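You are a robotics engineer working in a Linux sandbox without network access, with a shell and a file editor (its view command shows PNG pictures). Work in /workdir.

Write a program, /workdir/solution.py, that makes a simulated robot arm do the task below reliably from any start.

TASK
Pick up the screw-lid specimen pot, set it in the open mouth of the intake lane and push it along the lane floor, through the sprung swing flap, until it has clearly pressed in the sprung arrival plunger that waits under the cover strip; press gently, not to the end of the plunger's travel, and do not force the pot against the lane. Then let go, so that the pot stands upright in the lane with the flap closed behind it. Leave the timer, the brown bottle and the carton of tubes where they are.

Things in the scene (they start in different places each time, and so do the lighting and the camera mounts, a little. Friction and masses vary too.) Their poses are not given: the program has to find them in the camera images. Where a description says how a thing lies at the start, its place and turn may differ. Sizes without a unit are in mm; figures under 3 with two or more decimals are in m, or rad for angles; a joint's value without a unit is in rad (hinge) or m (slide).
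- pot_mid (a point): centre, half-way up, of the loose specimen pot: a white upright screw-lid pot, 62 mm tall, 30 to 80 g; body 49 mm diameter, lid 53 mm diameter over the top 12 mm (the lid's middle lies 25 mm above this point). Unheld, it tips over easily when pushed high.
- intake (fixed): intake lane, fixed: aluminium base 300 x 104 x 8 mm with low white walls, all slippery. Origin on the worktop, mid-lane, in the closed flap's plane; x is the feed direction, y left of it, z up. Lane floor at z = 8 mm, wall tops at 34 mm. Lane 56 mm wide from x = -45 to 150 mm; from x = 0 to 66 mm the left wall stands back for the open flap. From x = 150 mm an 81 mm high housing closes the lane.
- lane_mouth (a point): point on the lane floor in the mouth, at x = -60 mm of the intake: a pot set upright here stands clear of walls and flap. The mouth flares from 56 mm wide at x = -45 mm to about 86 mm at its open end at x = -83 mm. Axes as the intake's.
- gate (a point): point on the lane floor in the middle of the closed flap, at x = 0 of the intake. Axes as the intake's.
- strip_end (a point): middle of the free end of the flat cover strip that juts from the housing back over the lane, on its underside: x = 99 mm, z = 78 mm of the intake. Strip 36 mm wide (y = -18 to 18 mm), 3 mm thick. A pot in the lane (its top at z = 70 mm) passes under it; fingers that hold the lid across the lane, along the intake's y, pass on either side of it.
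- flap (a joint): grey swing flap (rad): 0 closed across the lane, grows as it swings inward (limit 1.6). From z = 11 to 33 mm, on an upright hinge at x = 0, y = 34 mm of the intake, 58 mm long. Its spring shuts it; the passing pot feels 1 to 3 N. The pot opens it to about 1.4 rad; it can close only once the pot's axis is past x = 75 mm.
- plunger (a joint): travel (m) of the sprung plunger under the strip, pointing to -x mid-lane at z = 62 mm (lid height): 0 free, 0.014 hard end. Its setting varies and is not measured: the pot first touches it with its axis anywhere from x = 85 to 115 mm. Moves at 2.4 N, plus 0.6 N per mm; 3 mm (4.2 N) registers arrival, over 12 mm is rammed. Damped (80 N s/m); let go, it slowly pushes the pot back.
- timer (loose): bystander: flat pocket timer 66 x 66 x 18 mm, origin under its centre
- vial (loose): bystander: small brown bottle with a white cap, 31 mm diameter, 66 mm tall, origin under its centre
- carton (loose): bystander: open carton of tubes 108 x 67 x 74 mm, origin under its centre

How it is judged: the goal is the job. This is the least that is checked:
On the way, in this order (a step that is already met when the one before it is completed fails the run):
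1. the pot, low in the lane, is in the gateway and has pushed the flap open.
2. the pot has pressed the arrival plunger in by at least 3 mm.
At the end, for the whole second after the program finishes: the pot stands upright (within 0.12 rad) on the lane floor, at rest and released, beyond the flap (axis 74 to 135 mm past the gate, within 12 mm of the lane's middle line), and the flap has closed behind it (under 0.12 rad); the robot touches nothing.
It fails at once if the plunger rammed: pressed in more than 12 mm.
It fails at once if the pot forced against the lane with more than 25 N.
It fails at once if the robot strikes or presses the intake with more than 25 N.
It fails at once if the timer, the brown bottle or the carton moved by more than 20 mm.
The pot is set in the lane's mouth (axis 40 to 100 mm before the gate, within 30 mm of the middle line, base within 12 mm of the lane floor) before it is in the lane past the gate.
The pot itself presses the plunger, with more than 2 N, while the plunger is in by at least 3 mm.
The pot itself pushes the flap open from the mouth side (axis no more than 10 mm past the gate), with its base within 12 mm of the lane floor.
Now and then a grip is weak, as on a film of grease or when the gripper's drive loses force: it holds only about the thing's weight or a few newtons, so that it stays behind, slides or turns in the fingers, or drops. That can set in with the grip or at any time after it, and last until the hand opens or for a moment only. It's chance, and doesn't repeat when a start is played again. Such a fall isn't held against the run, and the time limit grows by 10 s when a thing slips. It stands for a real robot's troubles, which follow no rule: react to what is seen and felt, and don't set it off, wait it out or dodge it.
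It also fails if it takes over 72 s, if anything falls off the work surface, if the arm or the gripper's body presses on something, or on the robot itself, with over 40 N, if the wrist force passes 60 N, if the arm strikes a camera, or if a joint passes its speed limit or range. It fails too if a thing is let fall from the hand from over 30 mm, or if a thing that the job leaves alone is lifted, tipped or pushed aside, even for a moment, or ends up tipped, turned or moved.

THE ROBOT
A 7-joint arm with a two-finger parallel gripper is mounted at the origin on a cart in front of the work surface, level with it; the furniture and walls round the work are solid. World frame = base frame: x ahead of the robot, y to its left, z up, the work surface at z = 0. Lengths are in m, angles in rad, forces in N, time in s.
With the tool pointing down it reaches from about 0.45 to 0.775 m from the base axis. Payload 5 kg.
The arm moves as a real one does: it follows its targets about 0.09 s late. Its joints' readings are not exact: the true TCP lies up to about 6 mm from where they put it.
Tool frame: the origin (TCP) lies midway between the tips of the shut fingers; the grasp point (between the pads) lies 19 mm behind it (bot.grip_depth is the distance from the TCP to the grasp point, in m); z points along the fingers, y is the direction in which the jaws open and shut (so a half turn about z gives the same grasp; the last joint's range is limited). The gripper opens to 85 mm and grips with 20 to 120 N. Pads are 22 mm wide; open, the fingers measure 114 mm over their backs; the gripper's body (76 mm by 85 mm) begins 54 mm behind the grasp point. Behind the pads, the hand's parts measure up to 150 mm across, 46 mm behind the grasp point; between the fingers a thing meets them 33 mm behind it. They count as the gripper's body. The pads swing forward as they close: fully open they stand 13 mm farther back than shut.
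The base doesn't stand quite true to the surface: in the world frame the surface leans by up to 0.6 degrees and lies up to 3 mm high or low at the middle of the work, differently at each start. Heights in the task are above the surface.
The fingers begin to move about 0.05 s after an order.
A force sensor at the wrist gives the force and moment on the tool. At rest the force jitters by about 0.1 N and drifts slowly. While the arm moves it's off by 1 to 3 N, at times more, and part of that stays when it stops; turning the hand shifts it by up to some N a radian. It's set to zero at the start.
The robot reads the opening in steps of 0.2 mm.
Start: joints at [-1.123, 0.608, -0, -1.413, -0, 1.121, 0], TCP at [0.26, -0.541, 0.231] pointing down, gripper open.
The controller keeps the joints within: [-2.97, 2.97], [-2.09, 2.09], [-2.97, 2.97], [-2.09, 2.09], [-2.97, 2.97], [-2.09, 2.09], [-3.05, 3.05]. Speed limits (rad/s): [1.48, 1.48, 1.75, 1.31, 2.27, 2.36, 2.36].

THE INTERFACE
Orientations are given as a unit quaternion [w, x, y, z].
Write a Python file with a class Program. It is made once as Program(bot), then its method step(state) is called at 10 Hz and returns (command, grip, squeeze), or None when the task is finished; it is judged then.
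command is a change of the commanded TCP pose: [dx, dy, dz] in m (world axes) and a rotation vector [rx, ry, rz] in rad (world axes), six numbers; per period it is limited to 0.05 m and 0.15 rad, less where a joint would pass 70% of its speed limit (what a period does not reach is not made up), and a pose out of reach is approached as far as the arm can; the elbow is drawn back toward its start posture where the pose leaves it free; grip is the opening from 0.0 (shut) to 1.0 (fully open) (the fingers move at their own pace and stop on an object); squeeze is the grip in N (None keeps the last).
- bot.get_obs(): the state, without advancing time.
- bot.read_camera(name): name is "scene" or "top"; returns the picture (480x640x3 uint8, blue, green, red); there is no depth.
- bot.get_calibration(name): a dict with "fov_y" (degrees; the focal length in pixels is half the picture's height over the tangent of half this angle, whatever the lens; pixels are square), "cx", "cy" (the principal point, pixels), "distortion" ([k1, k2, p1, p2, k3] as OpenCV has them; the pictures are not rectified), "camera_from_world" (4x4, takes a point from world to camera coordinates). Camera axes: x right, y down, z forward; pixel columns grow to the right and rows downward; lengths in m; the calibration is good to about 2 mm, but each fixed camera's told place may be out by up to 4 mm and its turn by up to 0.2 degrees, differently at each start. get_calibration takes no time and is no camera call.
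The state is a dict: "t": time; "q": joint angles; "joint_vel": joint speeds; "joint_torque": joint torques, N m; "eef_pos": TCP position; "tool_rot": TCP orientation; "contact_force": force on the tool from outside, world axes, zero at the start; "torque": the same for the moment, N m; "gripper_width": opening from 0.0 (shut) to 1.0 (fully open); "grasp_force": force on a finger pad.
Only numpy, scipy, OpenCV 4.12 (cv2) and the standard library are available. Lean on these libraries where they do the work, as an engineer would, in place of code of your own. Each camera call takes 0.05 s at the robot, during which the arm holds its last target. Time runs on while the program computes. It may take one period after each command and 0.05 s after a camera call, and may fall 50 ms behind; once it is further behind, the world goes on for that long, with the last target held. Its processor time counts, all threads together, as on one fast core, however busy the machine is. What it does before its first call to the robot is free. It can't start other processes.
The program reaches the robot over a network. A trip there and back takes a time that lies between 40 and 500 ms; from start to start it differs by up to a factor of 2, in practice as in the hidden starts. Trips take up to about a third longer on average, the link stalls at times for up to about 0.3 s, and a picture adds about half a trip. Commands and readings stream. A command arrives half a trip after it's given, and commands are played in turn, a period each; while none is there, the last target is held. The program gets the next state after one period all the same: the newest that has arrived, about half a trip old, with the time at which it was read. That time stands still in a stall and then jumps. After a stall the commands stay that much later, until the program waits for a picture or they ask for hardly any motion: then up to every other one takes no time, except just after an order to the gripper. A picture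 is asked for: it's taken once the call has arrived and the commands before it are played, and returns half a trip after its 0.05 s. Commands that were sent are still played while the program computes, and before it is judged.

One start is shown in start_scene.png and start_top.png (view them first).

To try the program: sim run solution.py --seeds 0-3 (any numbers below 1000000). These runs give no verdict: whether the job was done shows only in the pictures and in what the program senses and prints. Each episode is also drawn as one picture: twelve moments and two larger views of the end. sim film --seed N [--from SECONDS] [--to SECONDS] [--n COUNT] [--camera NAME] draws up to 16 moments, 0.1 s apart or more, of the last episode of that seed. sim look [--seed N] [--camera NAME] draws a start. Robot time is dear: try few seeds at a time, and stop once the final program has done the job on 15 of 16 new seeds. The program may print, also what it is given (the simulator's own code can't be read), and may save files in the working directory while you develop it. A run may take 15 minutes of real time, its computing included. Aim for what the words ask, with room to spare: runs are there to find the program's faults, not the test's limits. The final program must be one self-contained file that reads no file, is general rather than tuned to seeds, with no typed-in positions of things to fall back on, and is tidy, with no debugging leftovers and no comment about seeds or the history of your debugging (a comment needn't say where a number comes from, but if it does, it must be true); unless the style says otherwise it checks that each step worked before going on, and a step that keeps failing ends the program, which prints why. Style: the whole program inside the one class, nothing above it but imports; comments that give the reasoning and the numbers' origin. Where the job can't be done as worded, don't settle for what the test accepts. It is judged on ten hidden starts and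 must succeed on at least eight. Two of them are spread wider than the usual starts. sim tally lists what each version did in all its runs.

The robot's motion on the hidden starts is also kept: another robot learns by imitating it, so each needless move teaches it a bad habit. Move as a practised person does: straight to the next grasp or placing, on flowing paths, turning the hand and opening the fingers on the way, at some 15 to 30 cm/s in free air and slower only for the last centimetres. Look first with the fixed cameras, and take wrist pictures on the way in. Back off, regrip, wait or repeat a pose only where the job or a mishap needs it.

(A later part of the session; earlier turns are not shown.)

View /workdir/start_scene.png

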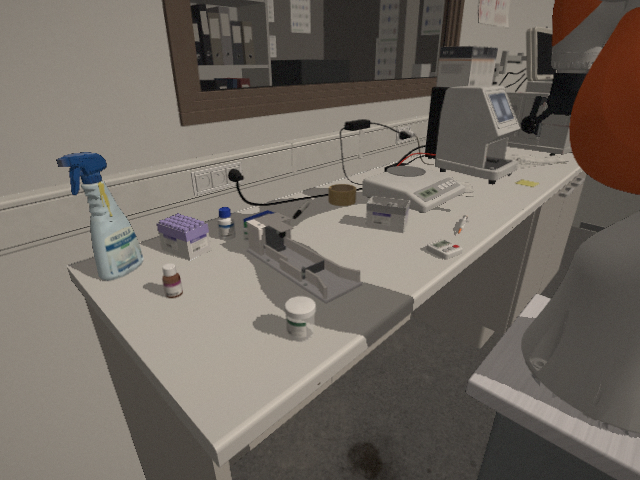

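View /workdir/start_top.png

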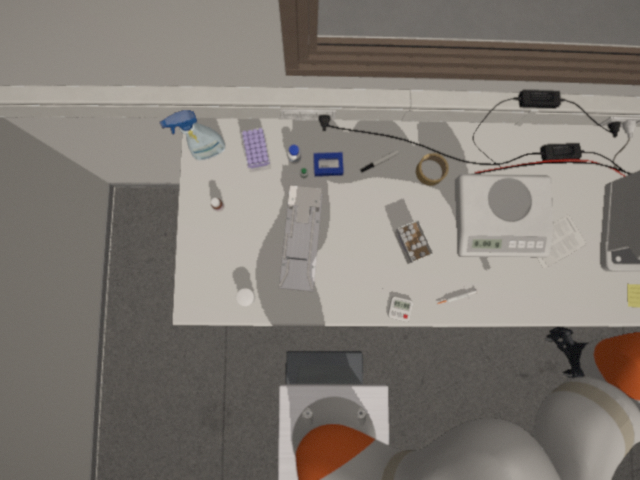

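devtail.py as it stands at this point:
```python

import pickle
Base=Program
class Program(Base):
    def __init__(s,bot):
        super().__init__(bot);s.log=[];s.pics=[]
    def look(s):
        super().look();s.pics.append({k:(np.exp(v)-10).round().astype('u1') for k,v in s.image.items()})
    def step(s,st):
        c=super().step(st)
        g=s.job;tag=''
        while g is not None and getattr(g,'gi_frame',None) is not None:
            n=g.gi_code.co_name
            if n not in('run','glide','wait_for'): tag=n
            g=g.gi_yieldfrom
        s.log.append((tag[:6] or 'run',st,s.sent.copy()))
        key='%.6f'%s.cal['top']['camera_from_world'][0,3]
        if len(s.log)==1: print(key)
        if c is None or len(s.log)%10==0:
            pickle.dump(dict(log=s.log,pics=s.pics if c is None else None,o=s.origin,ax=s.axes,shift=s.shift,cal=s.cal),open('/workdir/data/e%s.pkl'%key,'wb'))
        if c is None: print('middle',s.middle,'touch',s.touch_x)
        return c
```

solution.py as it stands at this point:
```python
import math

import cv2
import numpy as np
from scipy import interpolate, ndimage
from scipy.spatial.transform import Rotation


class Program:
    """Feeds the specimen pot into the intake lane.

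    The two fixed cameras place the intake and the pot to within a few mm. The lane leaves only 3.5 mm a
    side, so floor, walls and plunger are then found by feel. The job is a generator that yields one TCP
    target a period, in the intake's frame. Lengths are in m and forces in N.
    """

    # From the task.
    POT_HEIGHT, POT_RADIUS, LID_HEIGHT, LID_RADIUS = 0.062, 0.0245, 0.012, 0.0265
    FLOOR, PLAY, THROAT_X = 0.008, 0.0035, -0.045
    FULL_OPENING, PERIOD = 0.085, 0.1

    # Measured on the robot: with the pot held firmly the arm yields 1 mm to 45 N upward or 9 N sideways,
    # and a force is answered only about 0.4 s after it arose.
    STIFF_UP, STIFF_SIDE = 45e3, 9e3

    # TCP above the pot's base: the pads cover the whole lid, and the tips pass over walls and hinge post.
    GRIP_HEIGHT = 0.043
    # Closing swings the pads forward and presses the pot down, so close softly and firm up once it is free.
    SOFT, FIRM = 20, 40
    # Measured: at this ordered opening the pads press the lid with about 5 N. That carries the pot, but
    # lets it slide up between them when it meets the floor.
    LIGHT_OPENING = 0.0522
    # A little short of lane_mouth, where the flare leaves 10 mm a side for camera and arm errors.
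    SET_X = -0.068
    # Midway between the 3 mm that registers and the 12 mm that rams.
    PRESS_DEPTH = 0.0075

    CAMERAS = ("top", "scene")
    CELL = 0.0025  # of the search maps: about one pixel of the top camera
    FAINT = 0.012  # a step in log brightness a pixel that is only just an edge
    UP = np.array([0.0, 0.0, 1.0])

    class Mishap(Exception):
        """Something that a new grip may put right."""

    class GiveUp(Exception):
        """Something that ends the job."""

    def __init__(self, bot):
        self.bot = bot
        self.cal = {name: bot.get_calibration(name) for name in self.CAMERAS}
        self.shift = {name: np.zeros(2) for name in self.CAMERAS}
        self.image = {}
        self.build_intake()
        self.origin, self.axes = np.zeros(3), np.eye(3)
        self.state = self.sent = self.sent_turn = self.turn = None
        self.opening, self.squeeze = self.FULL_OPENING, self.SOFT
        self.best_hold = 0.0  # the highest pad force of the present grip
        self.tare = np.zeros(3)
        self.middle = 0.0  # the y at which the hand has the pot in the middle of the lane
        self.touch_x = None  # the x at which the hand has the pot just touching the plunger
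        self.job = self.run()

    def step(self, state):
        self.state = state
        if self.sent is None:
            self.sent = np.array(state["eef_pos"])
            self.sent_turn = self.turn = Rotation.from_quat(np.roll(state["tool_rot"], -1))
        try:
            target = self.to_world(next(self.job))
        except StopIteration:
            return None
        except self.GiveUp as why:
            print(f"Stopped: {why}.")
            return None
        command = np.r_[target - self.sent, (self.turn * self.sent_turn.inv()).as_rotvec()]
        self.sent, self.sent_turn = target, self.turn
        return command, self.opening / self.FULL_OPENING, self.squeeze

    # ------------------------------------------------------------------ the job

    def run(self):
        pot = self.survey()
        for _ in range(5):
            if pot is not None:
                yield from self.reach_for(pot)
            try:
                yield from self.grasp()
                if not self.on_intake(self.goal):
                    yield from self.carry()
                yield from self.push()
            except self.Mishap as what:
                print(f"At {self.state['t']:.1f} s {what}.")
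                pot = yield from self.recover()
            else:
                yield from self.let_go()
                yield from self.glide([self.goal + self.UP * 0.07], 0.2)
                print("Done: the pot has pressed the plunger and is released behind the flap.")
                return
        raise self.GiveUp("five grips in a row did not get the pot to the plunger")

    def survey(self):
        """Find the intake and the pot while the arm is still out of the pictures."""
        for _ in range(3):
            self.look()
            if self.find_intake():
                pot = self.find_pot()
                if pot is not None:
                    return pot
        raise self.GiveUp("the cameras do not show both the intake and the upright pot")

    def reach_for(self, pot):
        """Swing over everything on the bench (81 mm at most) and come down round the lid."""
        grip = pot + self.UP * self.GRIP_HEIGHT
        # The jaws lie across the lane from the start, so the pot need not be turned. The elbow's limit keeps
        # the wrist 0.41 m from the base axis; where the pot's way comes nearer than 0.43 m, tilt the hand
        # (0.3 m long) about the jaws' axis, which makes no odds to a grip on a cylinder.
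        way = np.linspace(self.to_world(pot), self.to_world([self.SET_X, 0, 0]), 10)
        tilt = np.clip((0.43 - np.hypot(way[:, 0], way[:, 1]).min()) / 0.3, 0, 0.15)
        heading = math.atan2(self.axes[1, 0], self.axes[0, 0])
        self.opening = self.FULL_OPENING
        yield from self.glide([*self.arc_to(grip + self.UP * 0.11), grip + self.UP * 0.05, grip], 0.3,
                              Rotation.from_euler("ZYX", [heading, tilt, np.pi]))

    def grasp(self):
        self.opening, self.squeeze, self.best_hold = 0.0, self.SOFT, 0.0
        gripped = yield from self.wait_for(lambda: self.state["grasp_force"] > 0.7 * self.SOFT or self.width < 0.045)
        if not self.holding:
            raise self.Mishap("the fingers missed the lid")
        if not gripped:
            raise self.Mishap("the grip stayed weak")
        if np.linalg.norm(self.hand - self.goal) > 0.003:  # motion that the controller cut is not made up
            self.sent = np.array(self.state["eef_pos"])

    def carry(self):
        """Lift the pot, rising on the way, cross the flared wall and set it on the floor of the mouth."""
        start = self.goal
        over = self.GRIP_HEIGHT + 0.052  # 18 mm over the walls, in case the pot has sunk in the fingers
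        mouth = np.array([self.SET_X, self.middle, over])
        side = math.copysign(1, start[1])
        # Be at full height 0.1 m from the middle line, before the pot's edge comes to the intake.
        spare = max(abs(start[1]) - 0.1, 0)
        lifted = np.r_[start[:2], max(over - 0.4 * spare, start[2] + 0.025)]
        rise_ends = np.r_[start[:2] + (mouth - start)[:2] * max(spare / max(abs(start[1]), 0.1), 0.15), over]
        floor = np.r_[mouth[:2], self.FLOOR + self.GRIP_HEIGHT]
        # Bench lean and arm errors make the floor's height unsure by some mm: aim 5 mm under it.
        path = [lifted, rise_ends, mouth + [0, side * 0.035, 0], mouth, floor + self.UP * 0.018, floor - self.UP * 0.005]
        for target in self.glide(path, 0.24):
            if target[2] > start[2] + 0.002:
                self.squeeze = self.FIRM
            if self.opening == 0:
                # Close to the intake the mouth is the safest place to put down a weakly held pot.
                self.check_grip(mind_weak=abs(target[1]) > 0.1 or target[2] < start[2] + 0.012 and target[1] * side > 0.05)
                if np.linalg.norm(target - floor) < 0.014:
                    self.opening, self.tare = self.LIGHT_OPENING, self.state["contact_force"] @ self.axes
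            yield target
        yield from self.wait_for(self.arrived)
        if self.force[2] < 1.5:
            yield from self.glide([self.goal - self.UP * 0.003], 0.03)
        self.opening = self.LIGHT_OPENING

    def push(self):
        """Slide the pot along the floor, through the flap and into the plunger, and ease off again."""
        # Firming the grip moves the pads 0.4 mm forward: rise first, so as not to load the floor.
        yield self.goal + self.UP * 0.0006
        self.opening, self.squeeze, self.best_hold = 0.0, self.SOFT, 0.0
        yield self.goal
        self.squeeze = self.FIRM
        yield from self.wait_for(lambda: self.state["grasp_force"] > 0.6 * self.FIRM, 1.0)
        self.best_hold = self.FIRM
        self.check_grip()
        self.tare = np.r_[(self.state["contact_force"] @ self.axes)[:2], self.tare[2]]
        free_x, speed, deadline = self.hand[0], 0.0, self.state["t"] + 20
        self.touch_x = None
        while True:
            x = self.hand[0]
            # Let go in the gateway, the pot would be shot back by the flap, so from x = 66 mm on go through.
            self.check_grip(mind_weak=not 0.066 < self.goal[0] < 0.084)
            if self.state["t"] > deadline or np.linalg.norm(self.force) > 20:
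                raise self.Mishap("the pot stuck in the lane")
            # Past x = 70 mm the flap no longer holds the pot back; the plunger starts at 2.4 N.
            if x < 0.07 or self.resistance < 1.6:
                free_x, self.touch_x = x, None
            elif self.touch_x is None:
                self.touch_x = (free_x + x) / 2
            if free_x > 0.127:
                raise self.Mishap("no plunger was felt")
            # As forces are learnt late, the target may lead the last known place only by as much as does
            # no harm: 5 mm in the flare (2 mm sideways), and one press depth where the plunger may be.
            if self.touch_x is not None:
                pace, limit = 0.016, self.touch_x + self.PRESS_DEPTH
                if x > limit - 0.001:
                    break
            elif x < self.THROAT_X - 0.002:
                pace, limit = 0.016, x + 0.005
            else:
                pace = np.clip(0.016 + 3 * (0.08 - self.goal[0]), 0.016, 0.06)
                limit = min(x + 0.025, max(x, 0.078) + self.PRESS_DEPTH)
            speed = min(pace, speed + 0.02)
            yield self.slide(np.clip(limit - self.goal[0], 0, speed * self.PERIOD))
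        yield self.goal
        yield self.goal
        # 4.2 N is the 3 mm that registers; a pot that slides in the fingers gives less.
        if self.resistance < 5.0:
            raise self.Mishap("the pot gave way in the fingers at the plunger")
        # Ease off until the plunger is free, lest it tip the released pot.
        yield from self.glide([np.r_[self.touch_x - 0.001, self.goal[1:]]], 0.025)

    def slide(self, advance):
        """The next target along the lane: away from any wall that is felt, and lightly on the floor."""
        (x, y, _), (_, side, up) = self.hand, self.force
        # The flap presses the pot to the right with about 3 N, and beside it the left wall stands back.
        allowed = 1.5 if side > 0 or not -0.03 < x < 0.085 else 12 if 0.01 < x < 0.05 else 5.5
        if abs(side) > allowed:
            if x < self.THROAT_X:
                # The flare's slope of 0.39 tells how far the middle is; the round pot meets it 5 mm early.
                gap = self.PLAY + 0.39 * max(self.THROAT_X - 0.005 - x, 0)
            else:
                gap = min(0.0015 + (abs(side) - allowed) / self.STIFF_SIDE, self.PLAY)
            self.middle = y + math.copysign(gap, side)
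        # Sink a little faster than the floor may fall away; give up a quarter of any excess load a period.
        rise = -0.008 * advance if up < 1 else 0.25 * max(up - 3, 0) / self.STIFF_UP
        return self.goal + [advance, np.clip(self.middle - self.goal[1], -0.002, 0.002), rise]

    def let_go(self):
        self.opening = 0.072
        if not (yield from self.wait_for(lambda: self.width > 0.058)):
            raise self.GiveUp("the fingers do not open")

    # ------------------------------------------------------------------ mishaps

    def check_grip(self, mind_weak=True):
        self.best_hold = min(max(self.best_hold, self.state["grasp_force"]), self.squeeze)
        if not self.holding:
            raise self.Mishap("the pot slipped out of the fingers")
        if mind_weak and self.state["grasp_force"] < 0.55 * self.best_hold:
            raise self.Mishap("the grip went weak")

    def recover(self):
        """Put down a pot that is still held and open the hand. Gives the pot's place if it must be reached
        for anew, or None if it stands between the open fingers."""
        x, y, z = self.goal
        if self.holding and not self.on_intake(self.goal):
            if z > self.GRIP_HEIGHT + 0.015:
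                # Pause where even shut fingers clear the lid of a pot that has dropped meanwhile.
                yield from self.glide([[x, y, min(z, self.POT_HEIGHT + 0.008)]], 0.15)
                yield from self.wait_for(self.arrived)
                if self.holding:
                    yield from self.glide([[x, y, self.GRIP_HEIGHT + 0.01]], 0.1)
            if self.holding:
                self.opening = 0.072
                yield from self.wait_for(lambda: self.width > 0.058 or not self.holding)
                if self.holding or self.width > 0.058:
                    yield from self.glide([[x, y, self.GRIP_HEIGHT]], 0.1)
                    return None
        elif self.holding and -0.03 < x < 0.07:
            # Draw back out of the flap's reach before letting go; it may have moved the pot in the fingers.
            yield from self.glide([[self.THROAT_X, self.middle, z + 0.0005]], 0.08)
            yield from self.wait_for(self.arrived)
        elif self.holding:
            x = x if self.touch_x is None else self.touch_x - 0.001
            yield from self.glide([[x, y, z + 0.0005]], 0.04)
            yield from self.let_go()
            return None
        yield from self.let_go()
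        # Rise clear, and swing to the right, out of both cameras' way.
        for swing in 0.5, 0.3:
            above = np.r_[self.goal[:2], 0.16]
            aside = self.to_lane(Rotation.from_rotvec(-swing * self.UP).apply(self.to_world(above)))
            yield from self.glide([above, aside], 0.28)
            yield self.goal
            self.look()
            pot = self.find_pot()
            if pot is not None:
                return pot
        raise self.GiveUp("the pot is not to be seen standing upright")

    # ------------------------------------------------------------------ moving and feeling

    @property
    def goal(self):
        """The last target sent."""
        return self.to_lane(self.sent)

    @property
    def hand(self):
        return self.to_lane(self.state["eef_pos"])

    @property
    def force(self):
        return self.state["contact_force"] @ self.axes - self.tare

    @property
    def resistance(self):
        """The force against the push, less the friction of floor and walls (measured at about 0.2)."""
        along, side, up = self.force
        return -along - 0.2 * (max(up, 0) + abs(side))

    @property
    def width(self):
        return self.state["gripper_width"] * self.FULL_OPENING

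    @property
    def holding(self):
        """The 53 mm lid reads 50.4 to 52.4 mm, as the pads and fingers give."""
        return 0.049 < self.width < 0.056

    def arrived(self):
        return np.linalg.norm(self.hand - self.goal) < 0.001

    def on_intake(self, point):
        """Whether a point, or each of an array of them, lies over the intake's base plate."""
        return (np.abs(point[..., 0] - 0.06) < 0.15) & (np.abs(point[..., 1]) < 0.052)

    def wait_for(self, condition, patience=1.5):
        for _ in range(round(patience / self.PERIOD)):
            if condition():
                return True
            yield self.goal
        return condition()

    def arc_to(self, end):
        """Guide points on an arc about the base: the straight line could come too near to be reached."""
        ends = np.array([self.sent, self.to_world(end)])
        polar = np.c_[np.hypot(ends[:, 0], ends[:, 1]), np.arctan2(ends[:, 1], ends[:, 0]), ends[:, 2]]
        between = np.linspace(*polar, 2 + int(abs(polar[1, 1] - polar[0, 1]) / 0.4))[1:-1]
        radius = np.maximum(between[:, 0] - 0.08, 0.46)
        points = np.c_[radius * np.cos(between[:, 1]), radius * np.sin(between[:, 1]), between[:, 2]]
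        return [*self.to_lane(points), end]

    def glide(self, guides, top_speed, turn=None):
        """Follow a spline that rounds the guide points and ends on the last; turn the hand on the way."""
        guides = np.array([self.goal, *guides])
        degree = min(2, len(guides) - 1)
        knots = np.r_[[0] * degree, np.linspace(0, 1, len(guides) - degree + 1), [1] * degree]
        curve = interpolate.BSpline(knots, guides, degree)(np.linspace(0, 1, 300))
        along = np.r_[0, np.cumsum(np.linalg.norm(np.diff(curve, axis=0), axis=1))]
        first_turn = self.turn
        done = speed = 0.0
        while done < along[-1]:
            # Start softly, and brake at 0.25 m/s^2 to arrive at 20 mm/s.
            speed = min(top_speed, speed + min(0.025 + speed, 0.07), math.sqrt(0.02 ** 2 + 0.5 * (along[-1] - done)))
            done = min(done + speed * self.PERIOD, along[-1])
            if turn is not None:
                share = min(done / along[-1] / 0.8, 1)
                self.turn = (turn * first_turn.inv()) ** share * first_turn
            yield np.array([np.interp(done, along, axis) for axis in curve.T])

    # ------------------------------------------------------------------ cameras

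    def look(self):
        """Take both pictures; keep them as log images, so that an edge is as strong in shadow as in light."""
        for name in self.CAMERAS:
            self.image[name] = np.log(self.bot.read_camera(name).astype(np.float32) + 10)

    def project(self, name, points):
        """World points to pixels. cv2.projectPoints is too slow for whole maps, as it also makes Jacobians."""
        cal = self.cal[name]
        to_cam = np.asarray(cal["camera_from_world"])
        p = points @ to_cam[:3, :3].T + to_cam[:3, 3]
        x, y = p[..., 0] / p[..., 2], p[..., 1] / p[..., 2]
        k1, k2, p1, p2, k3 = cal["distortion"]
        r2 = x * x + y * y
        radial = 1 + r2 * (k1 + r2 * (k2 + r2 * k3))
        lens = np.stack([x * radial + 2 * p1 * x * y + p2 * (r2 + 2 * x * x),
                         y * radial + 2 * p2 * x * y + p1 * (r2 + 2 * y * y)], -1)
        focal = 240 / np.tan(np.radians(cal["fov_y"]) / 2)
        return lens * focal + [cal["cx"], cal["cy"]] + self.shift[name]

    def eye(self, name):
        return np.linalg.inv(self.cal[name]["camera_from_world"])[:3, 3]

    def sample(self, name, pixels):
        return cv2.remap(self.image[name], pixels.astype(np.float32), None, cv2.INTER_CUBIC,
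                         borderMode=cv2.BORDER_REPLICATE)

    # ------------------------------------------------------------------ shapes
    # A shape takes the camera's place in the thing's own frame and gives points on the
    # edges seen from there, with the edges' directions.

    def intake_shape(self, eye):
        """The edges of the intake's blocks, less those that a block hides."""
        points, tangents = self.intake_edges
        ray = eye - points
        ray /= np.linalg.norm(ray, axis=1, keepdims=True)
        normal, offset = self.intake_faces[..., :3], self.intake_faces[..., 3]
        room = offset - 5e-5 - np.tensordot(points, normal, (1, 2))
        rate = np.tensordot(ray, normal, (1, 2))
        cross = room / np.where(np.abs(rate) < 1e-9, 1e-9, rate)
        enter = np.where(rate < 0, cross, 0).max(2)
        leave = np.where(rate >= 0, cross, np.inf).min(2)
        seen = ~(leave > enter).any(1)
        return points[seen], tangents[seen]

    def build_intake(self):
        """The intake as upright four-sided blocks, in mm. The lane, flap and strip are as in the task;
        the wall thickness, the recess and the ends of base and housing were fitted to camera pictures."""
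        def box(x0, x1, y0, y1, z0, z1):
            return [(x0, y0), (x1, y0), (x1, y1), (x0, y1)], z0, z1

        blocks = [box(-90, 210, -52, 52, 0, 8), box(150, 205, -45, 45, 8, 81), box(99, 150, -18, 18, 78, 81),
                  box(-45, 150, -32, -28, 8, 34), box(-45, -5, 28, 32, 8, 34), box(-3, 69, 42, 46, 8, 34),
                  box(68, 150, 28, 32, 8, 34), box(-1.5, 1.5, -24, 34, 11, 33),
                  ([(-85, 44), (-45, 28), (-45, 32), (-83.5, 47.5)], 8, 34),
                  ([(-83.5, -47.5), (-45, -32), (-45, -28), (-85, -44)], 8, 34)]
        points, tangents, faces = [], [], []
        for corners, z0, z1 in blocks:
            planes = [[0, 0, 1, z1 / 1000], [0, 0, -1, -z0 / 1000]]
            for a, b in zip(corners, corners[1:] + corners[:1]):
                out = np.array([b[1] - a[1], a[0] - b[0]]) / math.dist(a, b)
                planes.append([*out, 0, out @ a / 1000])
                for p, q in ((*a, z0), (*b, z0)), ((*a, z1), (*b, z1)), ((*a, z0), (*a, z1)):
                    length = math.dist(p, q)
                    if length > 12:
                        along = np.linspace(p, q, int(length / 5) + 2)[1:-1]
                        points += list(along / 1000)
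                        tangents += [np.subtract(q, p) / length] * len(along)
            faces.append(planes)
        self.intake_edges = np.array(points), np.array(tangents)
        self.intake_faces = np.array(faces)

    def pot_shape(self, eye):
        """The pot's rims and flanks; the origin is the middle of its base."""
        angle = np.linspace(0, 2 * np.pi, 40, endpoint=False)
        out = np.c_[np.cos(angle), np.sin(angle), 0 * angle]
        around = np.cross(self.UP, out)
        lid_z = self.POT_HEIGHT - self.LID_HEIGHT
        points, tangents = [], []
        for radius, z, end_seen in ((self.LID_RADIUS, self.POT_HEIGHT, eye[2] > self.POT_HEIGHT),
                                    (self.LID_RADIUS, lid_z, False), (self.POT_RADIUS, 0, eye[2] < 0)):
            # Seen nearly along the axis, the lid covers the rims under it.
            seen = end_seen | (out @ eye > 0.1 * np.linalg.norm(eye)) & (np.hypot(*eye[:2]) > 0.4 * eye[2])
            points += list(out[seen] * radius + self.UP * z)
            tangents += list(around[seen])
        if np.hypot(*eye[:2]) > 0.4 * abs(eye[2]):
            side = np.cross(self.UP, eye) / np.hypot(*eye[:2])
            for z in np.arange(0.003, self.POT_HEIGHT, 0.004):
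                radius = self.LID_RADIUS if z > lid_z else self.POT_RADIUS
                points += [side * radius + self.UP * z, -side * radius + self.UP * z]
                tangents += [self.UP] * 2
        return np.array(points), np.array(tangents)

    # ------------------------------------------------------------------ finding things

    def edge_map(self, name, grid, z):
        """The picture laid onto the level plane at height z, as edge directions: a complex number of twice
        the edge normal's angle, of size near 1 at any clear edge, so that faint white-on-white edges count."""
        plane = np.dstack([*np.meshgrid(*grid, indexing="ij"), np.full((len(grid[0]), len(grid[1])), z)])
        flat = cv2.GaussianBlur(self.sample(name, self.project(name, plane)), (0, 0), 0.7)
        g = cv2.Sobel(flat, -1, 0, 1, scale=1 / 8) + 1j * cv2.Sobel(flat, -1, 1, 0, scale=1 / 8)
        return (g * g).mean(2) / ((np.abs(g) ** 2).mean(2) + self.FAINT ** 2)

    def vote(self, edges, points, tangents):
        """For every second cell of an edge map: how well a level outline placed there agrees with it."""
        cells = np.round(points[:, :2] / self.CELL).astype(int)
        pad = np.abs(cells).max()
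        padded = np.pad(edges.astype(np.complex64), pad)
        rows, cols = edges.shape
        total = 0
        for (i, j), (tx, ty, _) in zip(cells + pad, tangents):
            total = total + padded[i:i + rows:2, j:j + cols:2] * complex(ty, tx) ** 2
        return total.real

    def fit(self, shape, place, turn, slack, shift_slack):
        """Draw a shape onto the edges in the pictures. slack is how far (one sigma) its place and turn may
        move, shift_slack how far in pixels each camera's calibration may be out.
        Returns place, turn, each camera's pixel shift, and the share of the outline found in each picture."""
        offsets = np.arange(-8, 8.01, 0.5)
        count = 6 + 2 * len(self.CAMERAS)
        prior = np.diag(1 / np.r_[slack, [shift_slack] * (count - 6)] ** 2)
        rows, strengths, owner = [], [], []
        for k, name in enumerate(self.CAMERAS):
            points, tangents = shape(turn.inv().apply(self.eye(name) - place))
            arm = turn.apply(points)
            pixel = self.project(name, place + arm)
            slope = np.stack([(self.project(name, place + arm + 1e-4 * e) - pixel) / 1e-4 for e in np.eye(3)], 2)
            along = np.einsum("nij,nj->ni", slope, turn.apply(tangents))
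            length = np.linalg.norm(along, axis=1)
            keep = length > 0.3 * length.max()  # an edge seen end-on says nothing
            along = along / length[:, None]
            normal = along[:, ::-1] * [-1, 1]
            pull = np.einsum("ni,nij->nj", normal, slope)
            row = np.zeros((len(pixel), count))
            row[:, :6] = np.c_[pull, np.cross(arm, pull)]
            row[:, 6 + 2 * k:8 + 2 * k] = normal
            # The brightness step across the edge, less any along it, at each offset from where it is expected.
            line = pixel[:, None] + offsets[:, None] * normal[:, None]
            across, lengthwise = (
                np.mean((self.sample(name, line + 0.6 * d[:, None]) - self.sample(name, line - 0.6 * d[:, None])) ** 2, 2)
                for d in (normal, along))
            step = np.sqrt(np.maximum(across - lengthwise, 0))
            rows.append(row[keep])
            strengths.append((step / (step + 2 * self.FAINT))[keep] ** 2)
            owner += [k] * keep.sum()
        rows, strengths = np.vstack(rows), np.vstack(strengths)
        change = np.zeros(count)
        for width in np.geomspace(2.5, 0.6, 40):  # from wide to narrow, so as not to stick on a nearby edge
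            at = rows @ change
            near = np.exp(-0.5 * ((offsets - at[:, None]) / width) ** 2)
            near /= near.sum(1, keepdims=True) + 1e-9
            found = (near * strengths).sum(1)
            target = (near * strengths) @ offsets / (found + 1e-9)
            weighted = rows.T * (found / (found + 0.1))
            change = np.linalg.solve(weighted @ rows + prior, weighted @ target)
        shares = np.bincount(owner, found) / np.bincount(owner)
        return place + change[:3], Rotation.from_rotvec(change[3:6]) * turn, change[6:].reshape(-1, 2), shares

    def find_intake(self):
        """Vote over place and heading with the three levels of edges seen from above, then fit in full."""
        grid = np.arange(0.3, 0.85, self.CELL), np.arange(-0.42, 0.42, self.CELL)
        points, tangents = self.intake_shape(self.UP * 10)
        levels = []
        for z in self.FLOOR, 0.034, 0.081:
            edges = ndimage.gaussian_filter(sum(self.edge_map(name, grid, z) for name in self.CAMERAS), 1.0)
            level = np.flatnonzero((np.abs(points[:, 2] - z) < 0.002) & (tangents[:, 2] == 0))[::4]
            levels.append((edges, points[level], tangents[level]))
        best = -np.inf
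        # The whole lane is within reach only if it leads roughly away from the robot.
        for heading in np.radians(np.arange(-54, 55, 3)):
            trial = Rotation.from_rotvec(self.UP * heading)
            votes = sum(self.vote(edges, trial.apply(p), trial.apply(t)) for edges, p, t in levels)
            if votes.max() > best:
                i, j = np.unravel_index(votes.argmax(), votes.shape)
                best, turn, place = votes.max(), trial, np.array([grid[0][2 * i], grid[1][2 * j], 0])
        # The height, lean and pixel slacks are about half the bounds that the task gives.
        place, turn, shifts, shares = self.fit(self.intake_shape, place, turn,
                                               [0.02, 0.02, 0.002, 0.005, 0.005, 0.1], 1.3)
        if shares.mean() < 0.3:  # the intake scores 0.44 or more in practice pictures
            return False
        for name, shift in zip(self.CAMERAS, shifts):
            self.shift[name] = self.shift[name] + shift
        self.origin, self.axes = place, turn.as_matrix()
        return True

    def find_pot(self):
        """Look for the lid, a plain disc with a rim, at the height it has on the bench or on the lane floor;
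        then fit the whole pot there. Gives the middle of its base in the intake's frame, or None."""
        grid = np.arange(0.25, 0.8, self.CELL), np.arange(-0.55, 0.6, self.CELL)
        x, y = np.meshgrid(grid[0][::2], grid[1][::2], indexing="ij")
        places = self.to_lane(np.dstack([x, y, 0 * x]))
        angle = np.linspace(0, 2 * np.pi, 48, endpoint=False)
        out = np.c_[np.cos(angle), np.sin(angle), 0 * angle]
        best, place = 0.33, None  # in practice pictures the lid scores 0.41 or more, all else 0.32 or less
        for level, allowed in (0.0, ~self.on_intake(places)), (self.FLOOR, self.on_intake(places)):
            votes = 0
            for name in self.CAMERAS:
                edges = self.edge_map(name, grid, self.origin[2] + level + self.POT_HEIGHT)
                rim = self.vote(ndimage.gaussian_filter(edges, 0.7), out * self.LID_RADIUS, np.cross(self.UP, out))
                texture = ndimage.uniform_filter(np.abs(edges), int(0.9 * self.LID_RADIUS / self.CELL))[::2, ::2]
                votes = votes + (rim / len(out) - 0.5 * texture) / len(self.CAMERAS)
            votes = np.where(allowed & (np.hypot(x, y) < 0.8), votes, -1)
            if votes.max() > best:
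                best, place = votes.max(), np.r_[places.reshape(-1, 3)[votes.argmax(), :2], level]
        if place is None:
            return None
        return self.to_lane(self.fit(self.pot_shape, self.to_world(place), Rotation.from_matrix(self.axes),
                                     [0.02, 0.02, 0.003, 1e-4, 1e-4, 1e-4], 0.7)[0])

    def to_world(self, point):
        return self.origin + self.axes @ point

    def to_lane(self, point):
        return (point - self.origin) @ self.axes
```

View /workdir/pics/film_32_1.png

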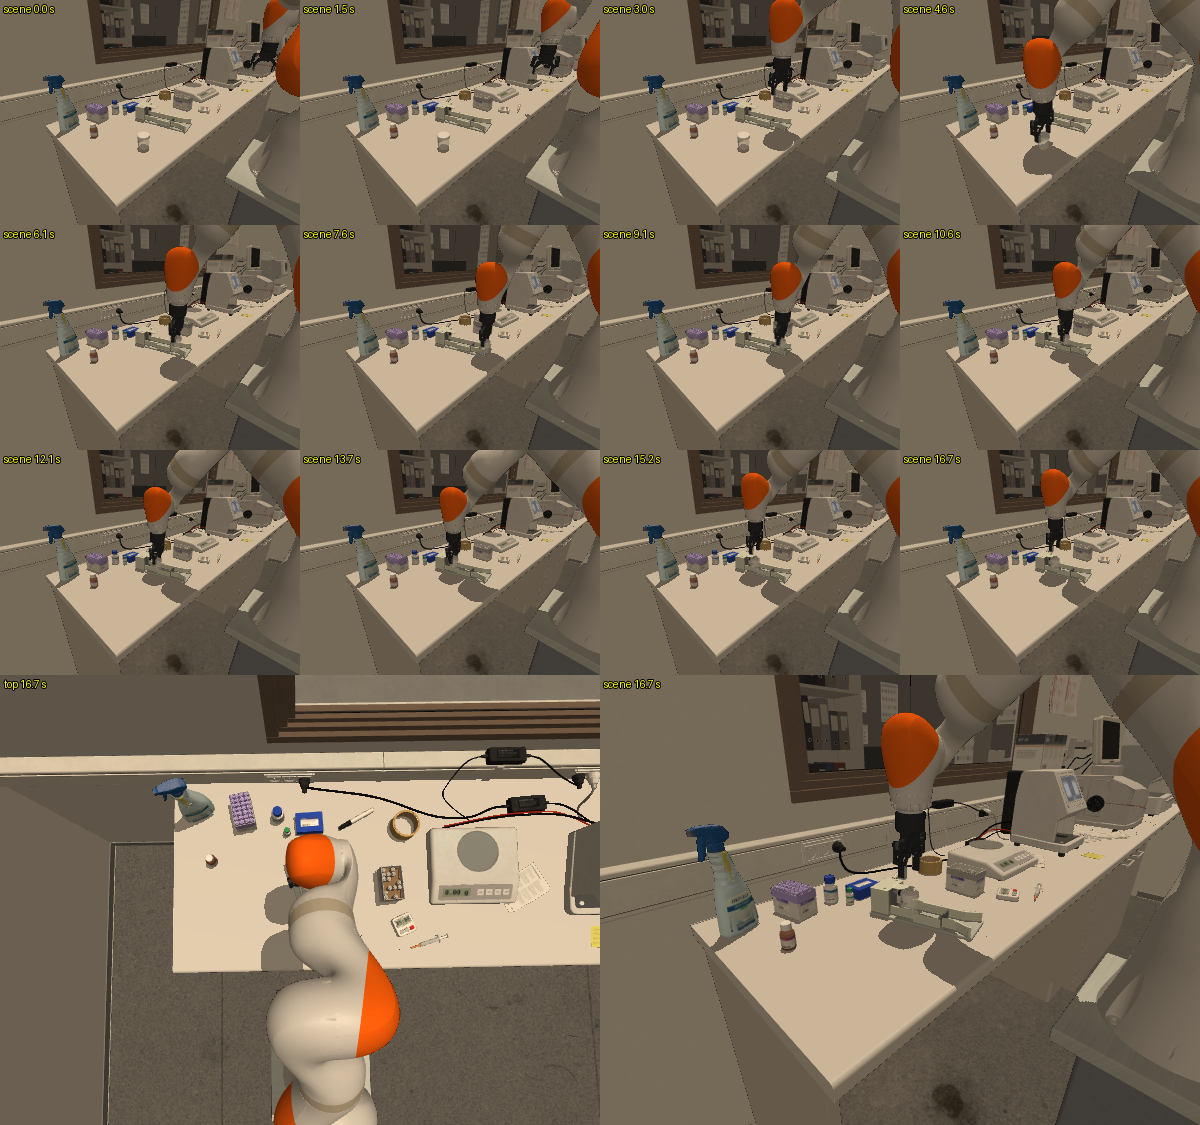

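```bash
cd /workdir; python3 - <<'E'
s=open('head_part.py').read()
s=s.replace("""        # Sink a little faster than the floor may fall away; give up a quarter of any excess load a period.
        rise = -0.008 * advance if up < 1 else 0.25 * max(up - 3, 0) / self.STIFF_UP
""","""        # Sink about as fast as the floor may fall away; give up a quarter of any load over 1.5 N a period.
        rise = -0.005 * advance if up < 0.7 and x > self.THROAT_X else 0.25 * max(up - 1.5, 0) / self.STIFF_UP
""").replace("floor) < 0.014","floor) < 0.009")
open('head_part.py','w').write(s)
E
cat > mk.sh <<'E'
cat head_part.py vision_part.py > solution.py; cat solution.py devtail.py > dev.py
E
cat > summ.py <<'E'
import pickle,sys,re,numpy as np,cv2
t=open(sys.argv[1]).read();print(re.sub(r'\n\s+printed:|\(forces smoothed.*?\)|seed \d+ drawn.*\n','',t));ims=[]
for sd,k in re.findall(r'seed (\d+):(?:(?!seed \d).)*?printed:\s+(-?\d\.\d+)',t,re.S):
    d=pickle.load(open('data/e%s.pkl'%k,'rb'));o,ax=d['o'],d['ax'];L=d['log']
    tag=np.array([l[0] for l in L]);F=np.array([l[1]['contact_force']@ax for l in L]);P=np.array([(l[1]['eef_pos']-o)@ax*1000 for l in L]);g=np.array([l[1]['grasp_force'] for l in L]);q4=min(l[1]['q'][3] for l in L)
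    pu=np.flatnonzero(tag=='push')
    if not len(pu): continue
    i=pu[0];n=np.linalg.norm(F,axis=1);m=lambda a,b:max(n[pu[2:]][(P[pu[2:],0]>a)&(P[pu[2:],0]<=b)],default=0)
    j=pu[P[pu,0].argmax()]
    print(sd,k,'light g %.1f Fz %.1f z %.1f | flare %.1f lane %.1f plunger %.1f Fx %.1f xmax %.1f dz %.1f q4 %.3f'%(g[i],F[i-4:i+3,2].max(),P[i,2],m(-99,-35),m(-35,80),m(80,200),F[j,0]-F[i+5,0],P[j,0],P[j,2]-P[i+5,2],q4))
for sd,f in re.findall(r'seed (\d+) drawn, picture: (\S+)',t):
    im=cv2.imread(f)[675+130:675+330,600+150:600+450];im=cv2.resize(im,None,fx=1.6,fy=1.6,interpolation=cv2.INTER_CUBIC);cv2.putText(im,sd,(5,25),0,.8,(0,0,255),2);ims.append(im)
while len(ims)%4: ims.append(ims[0]*0)
cv2.imwrite('ends.png',np.vstack([np.hstack(ims[i:i+4]) for i in range(0,len(ims),4)]))
E
sh mk.sh; sim run dev.py --seeds 4-11 > r.log; python3 summ.py r.log
```

View /workdir/ends.png

```text
seed 4: ran (22.22 s, 0.44 s of it while the program computed)
  peaks : {'wrist_N': 14.49, 'joint_speed': 0.38}
    0.076543
    At 6.1 s the grip went weak.
    At 10.8 s the grip went weak.
    Done: the pot has pressed the plunger and is released behind the flap.
    middle 0.0 touch 0.11042437893529608
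seed 5: ran (16.52 s, 0.38 s of it while the program computed)
  peaks : {'wrist_N': 12.75, 'joint_speed': 0.45}
    0.076065
    Done: the pot has pressed the plunger and is released behind the flap.
    middle 0.0 touch 0.1035084035154535
seed 6: ran (18.7 s, 0.43 s of it while the program computed)
  peaks : {'wrist_N': 10.39, 'joint_speed': 0.41}
    0.046741
    Done: the pot has pressed the plunger and is released behind the flap.
    middle 0.0 touch 0.10610288231872428
seed 7: ran (17.48 s, 0.42 s of it while the program computed)
  peaks : {'wrist_N': 13.92, 'joint_speed': 0.4}
    0.053572
    Done: the pot has pressed the plunger and is released behind the flap.
    middle 0.0 touch 0.09398337290311815
seed 8: ran (18.79 s, 0.32 s of it while the program computed)
  peaks : {'wrist_N': 10.92, 'joint_speed': 0.49}
    0.074630
    Done: the pot has pressed the plunger and is released behind the flap.
    middle 0.0 touch 0.11246313793446475
seed 9: ran (17.82 s, 0.48 s of it while the program computed)
  peaks : {'wrist_N': 10.02, 'joint_speed': 0.48}
    0.078146
    Done: the pot has pressed the plunger and is released behind the flap.
    middle 0.0 touch 0.0953690717406339
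seed 10: ran (20.88 s, 0.32 s of it while the program computed)
  peaks : {'wrist_N': 12.69, 'joint_speed': 0.44}
    0.062925
    At 7.7 s the grip went weak.
    At 9.9 s the grip went weak.
    Done: the pot has pressed the plunger and is released behind the flap.
    middle -0.0023812289566471196 touch 0.09564512730117009
seed 11: ran (19.1 s, 0.33 s of it while the program computed)
  peaks : {'wrist_N': 15.34, 'joint_speed': 0.42}
    0.065205
    Done: the pot has pressed the plunger and is released behind the flap.
    middle 0.0 touch 0.11688539486439332
8 run

4 0.076543 light g 2.3 Fz 4.9 z 46.1 | flare 7.1 lane 14.0 plunger 11.3 Fx -7.5 xmax 117.4 dz 1.4 q4 -1.953
5 0.076065 light g 2.3 Fz 5.1 z 46.8 | flare 5.1 lane 12.1 plunger 8.9 Fx -6.8 xmax 110.5 dz -0.3 q4 -1.986
6 0.046741 light g 2.2 Fz 4.7 z 46.1 | flare 5.1 lane 10.0 plunger 11.0 Fx -6.4 xmax 113.1 dz -0.1 q4 -2.022
7 0.053572 light g 2.4 Fz 4.6 z 46.1 | flare 1.5 lane 13.7 plunger 13.5 Fx -8.3 xmax 100.9 dz 0.6 q4 -1.944
8 0.074630 light g 2.2 Fz 4.5 z 46.5 | flare 4.6 lane 4.5 plunger 6.1 Fx -6.6 xmax 119.4 dz -0.7 q4 -2.005
9 0.078146 light g 2.3 Fz 4.7 z 46.2 | flare 5.1 lane 10.0 plunger 6.6 Fx -5.7 xmax 102.3 dz -0.5 q4 -1.956
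10 0.062925 light g 2.2 Fz 4.4 z 46.1 | flare 9.3 lane 7.8 plunger 7.8 Fx -7.0 xmax 102.5 dz 2.3 q4 -2.039
11 0.065205 light g 2.2 Fz 4.8 z 46.3 | flare 4.7 lane 15.7 plunger 11.7 Fx -7.6 xmax 123.8 dz 1.0 q4 -2.042
```

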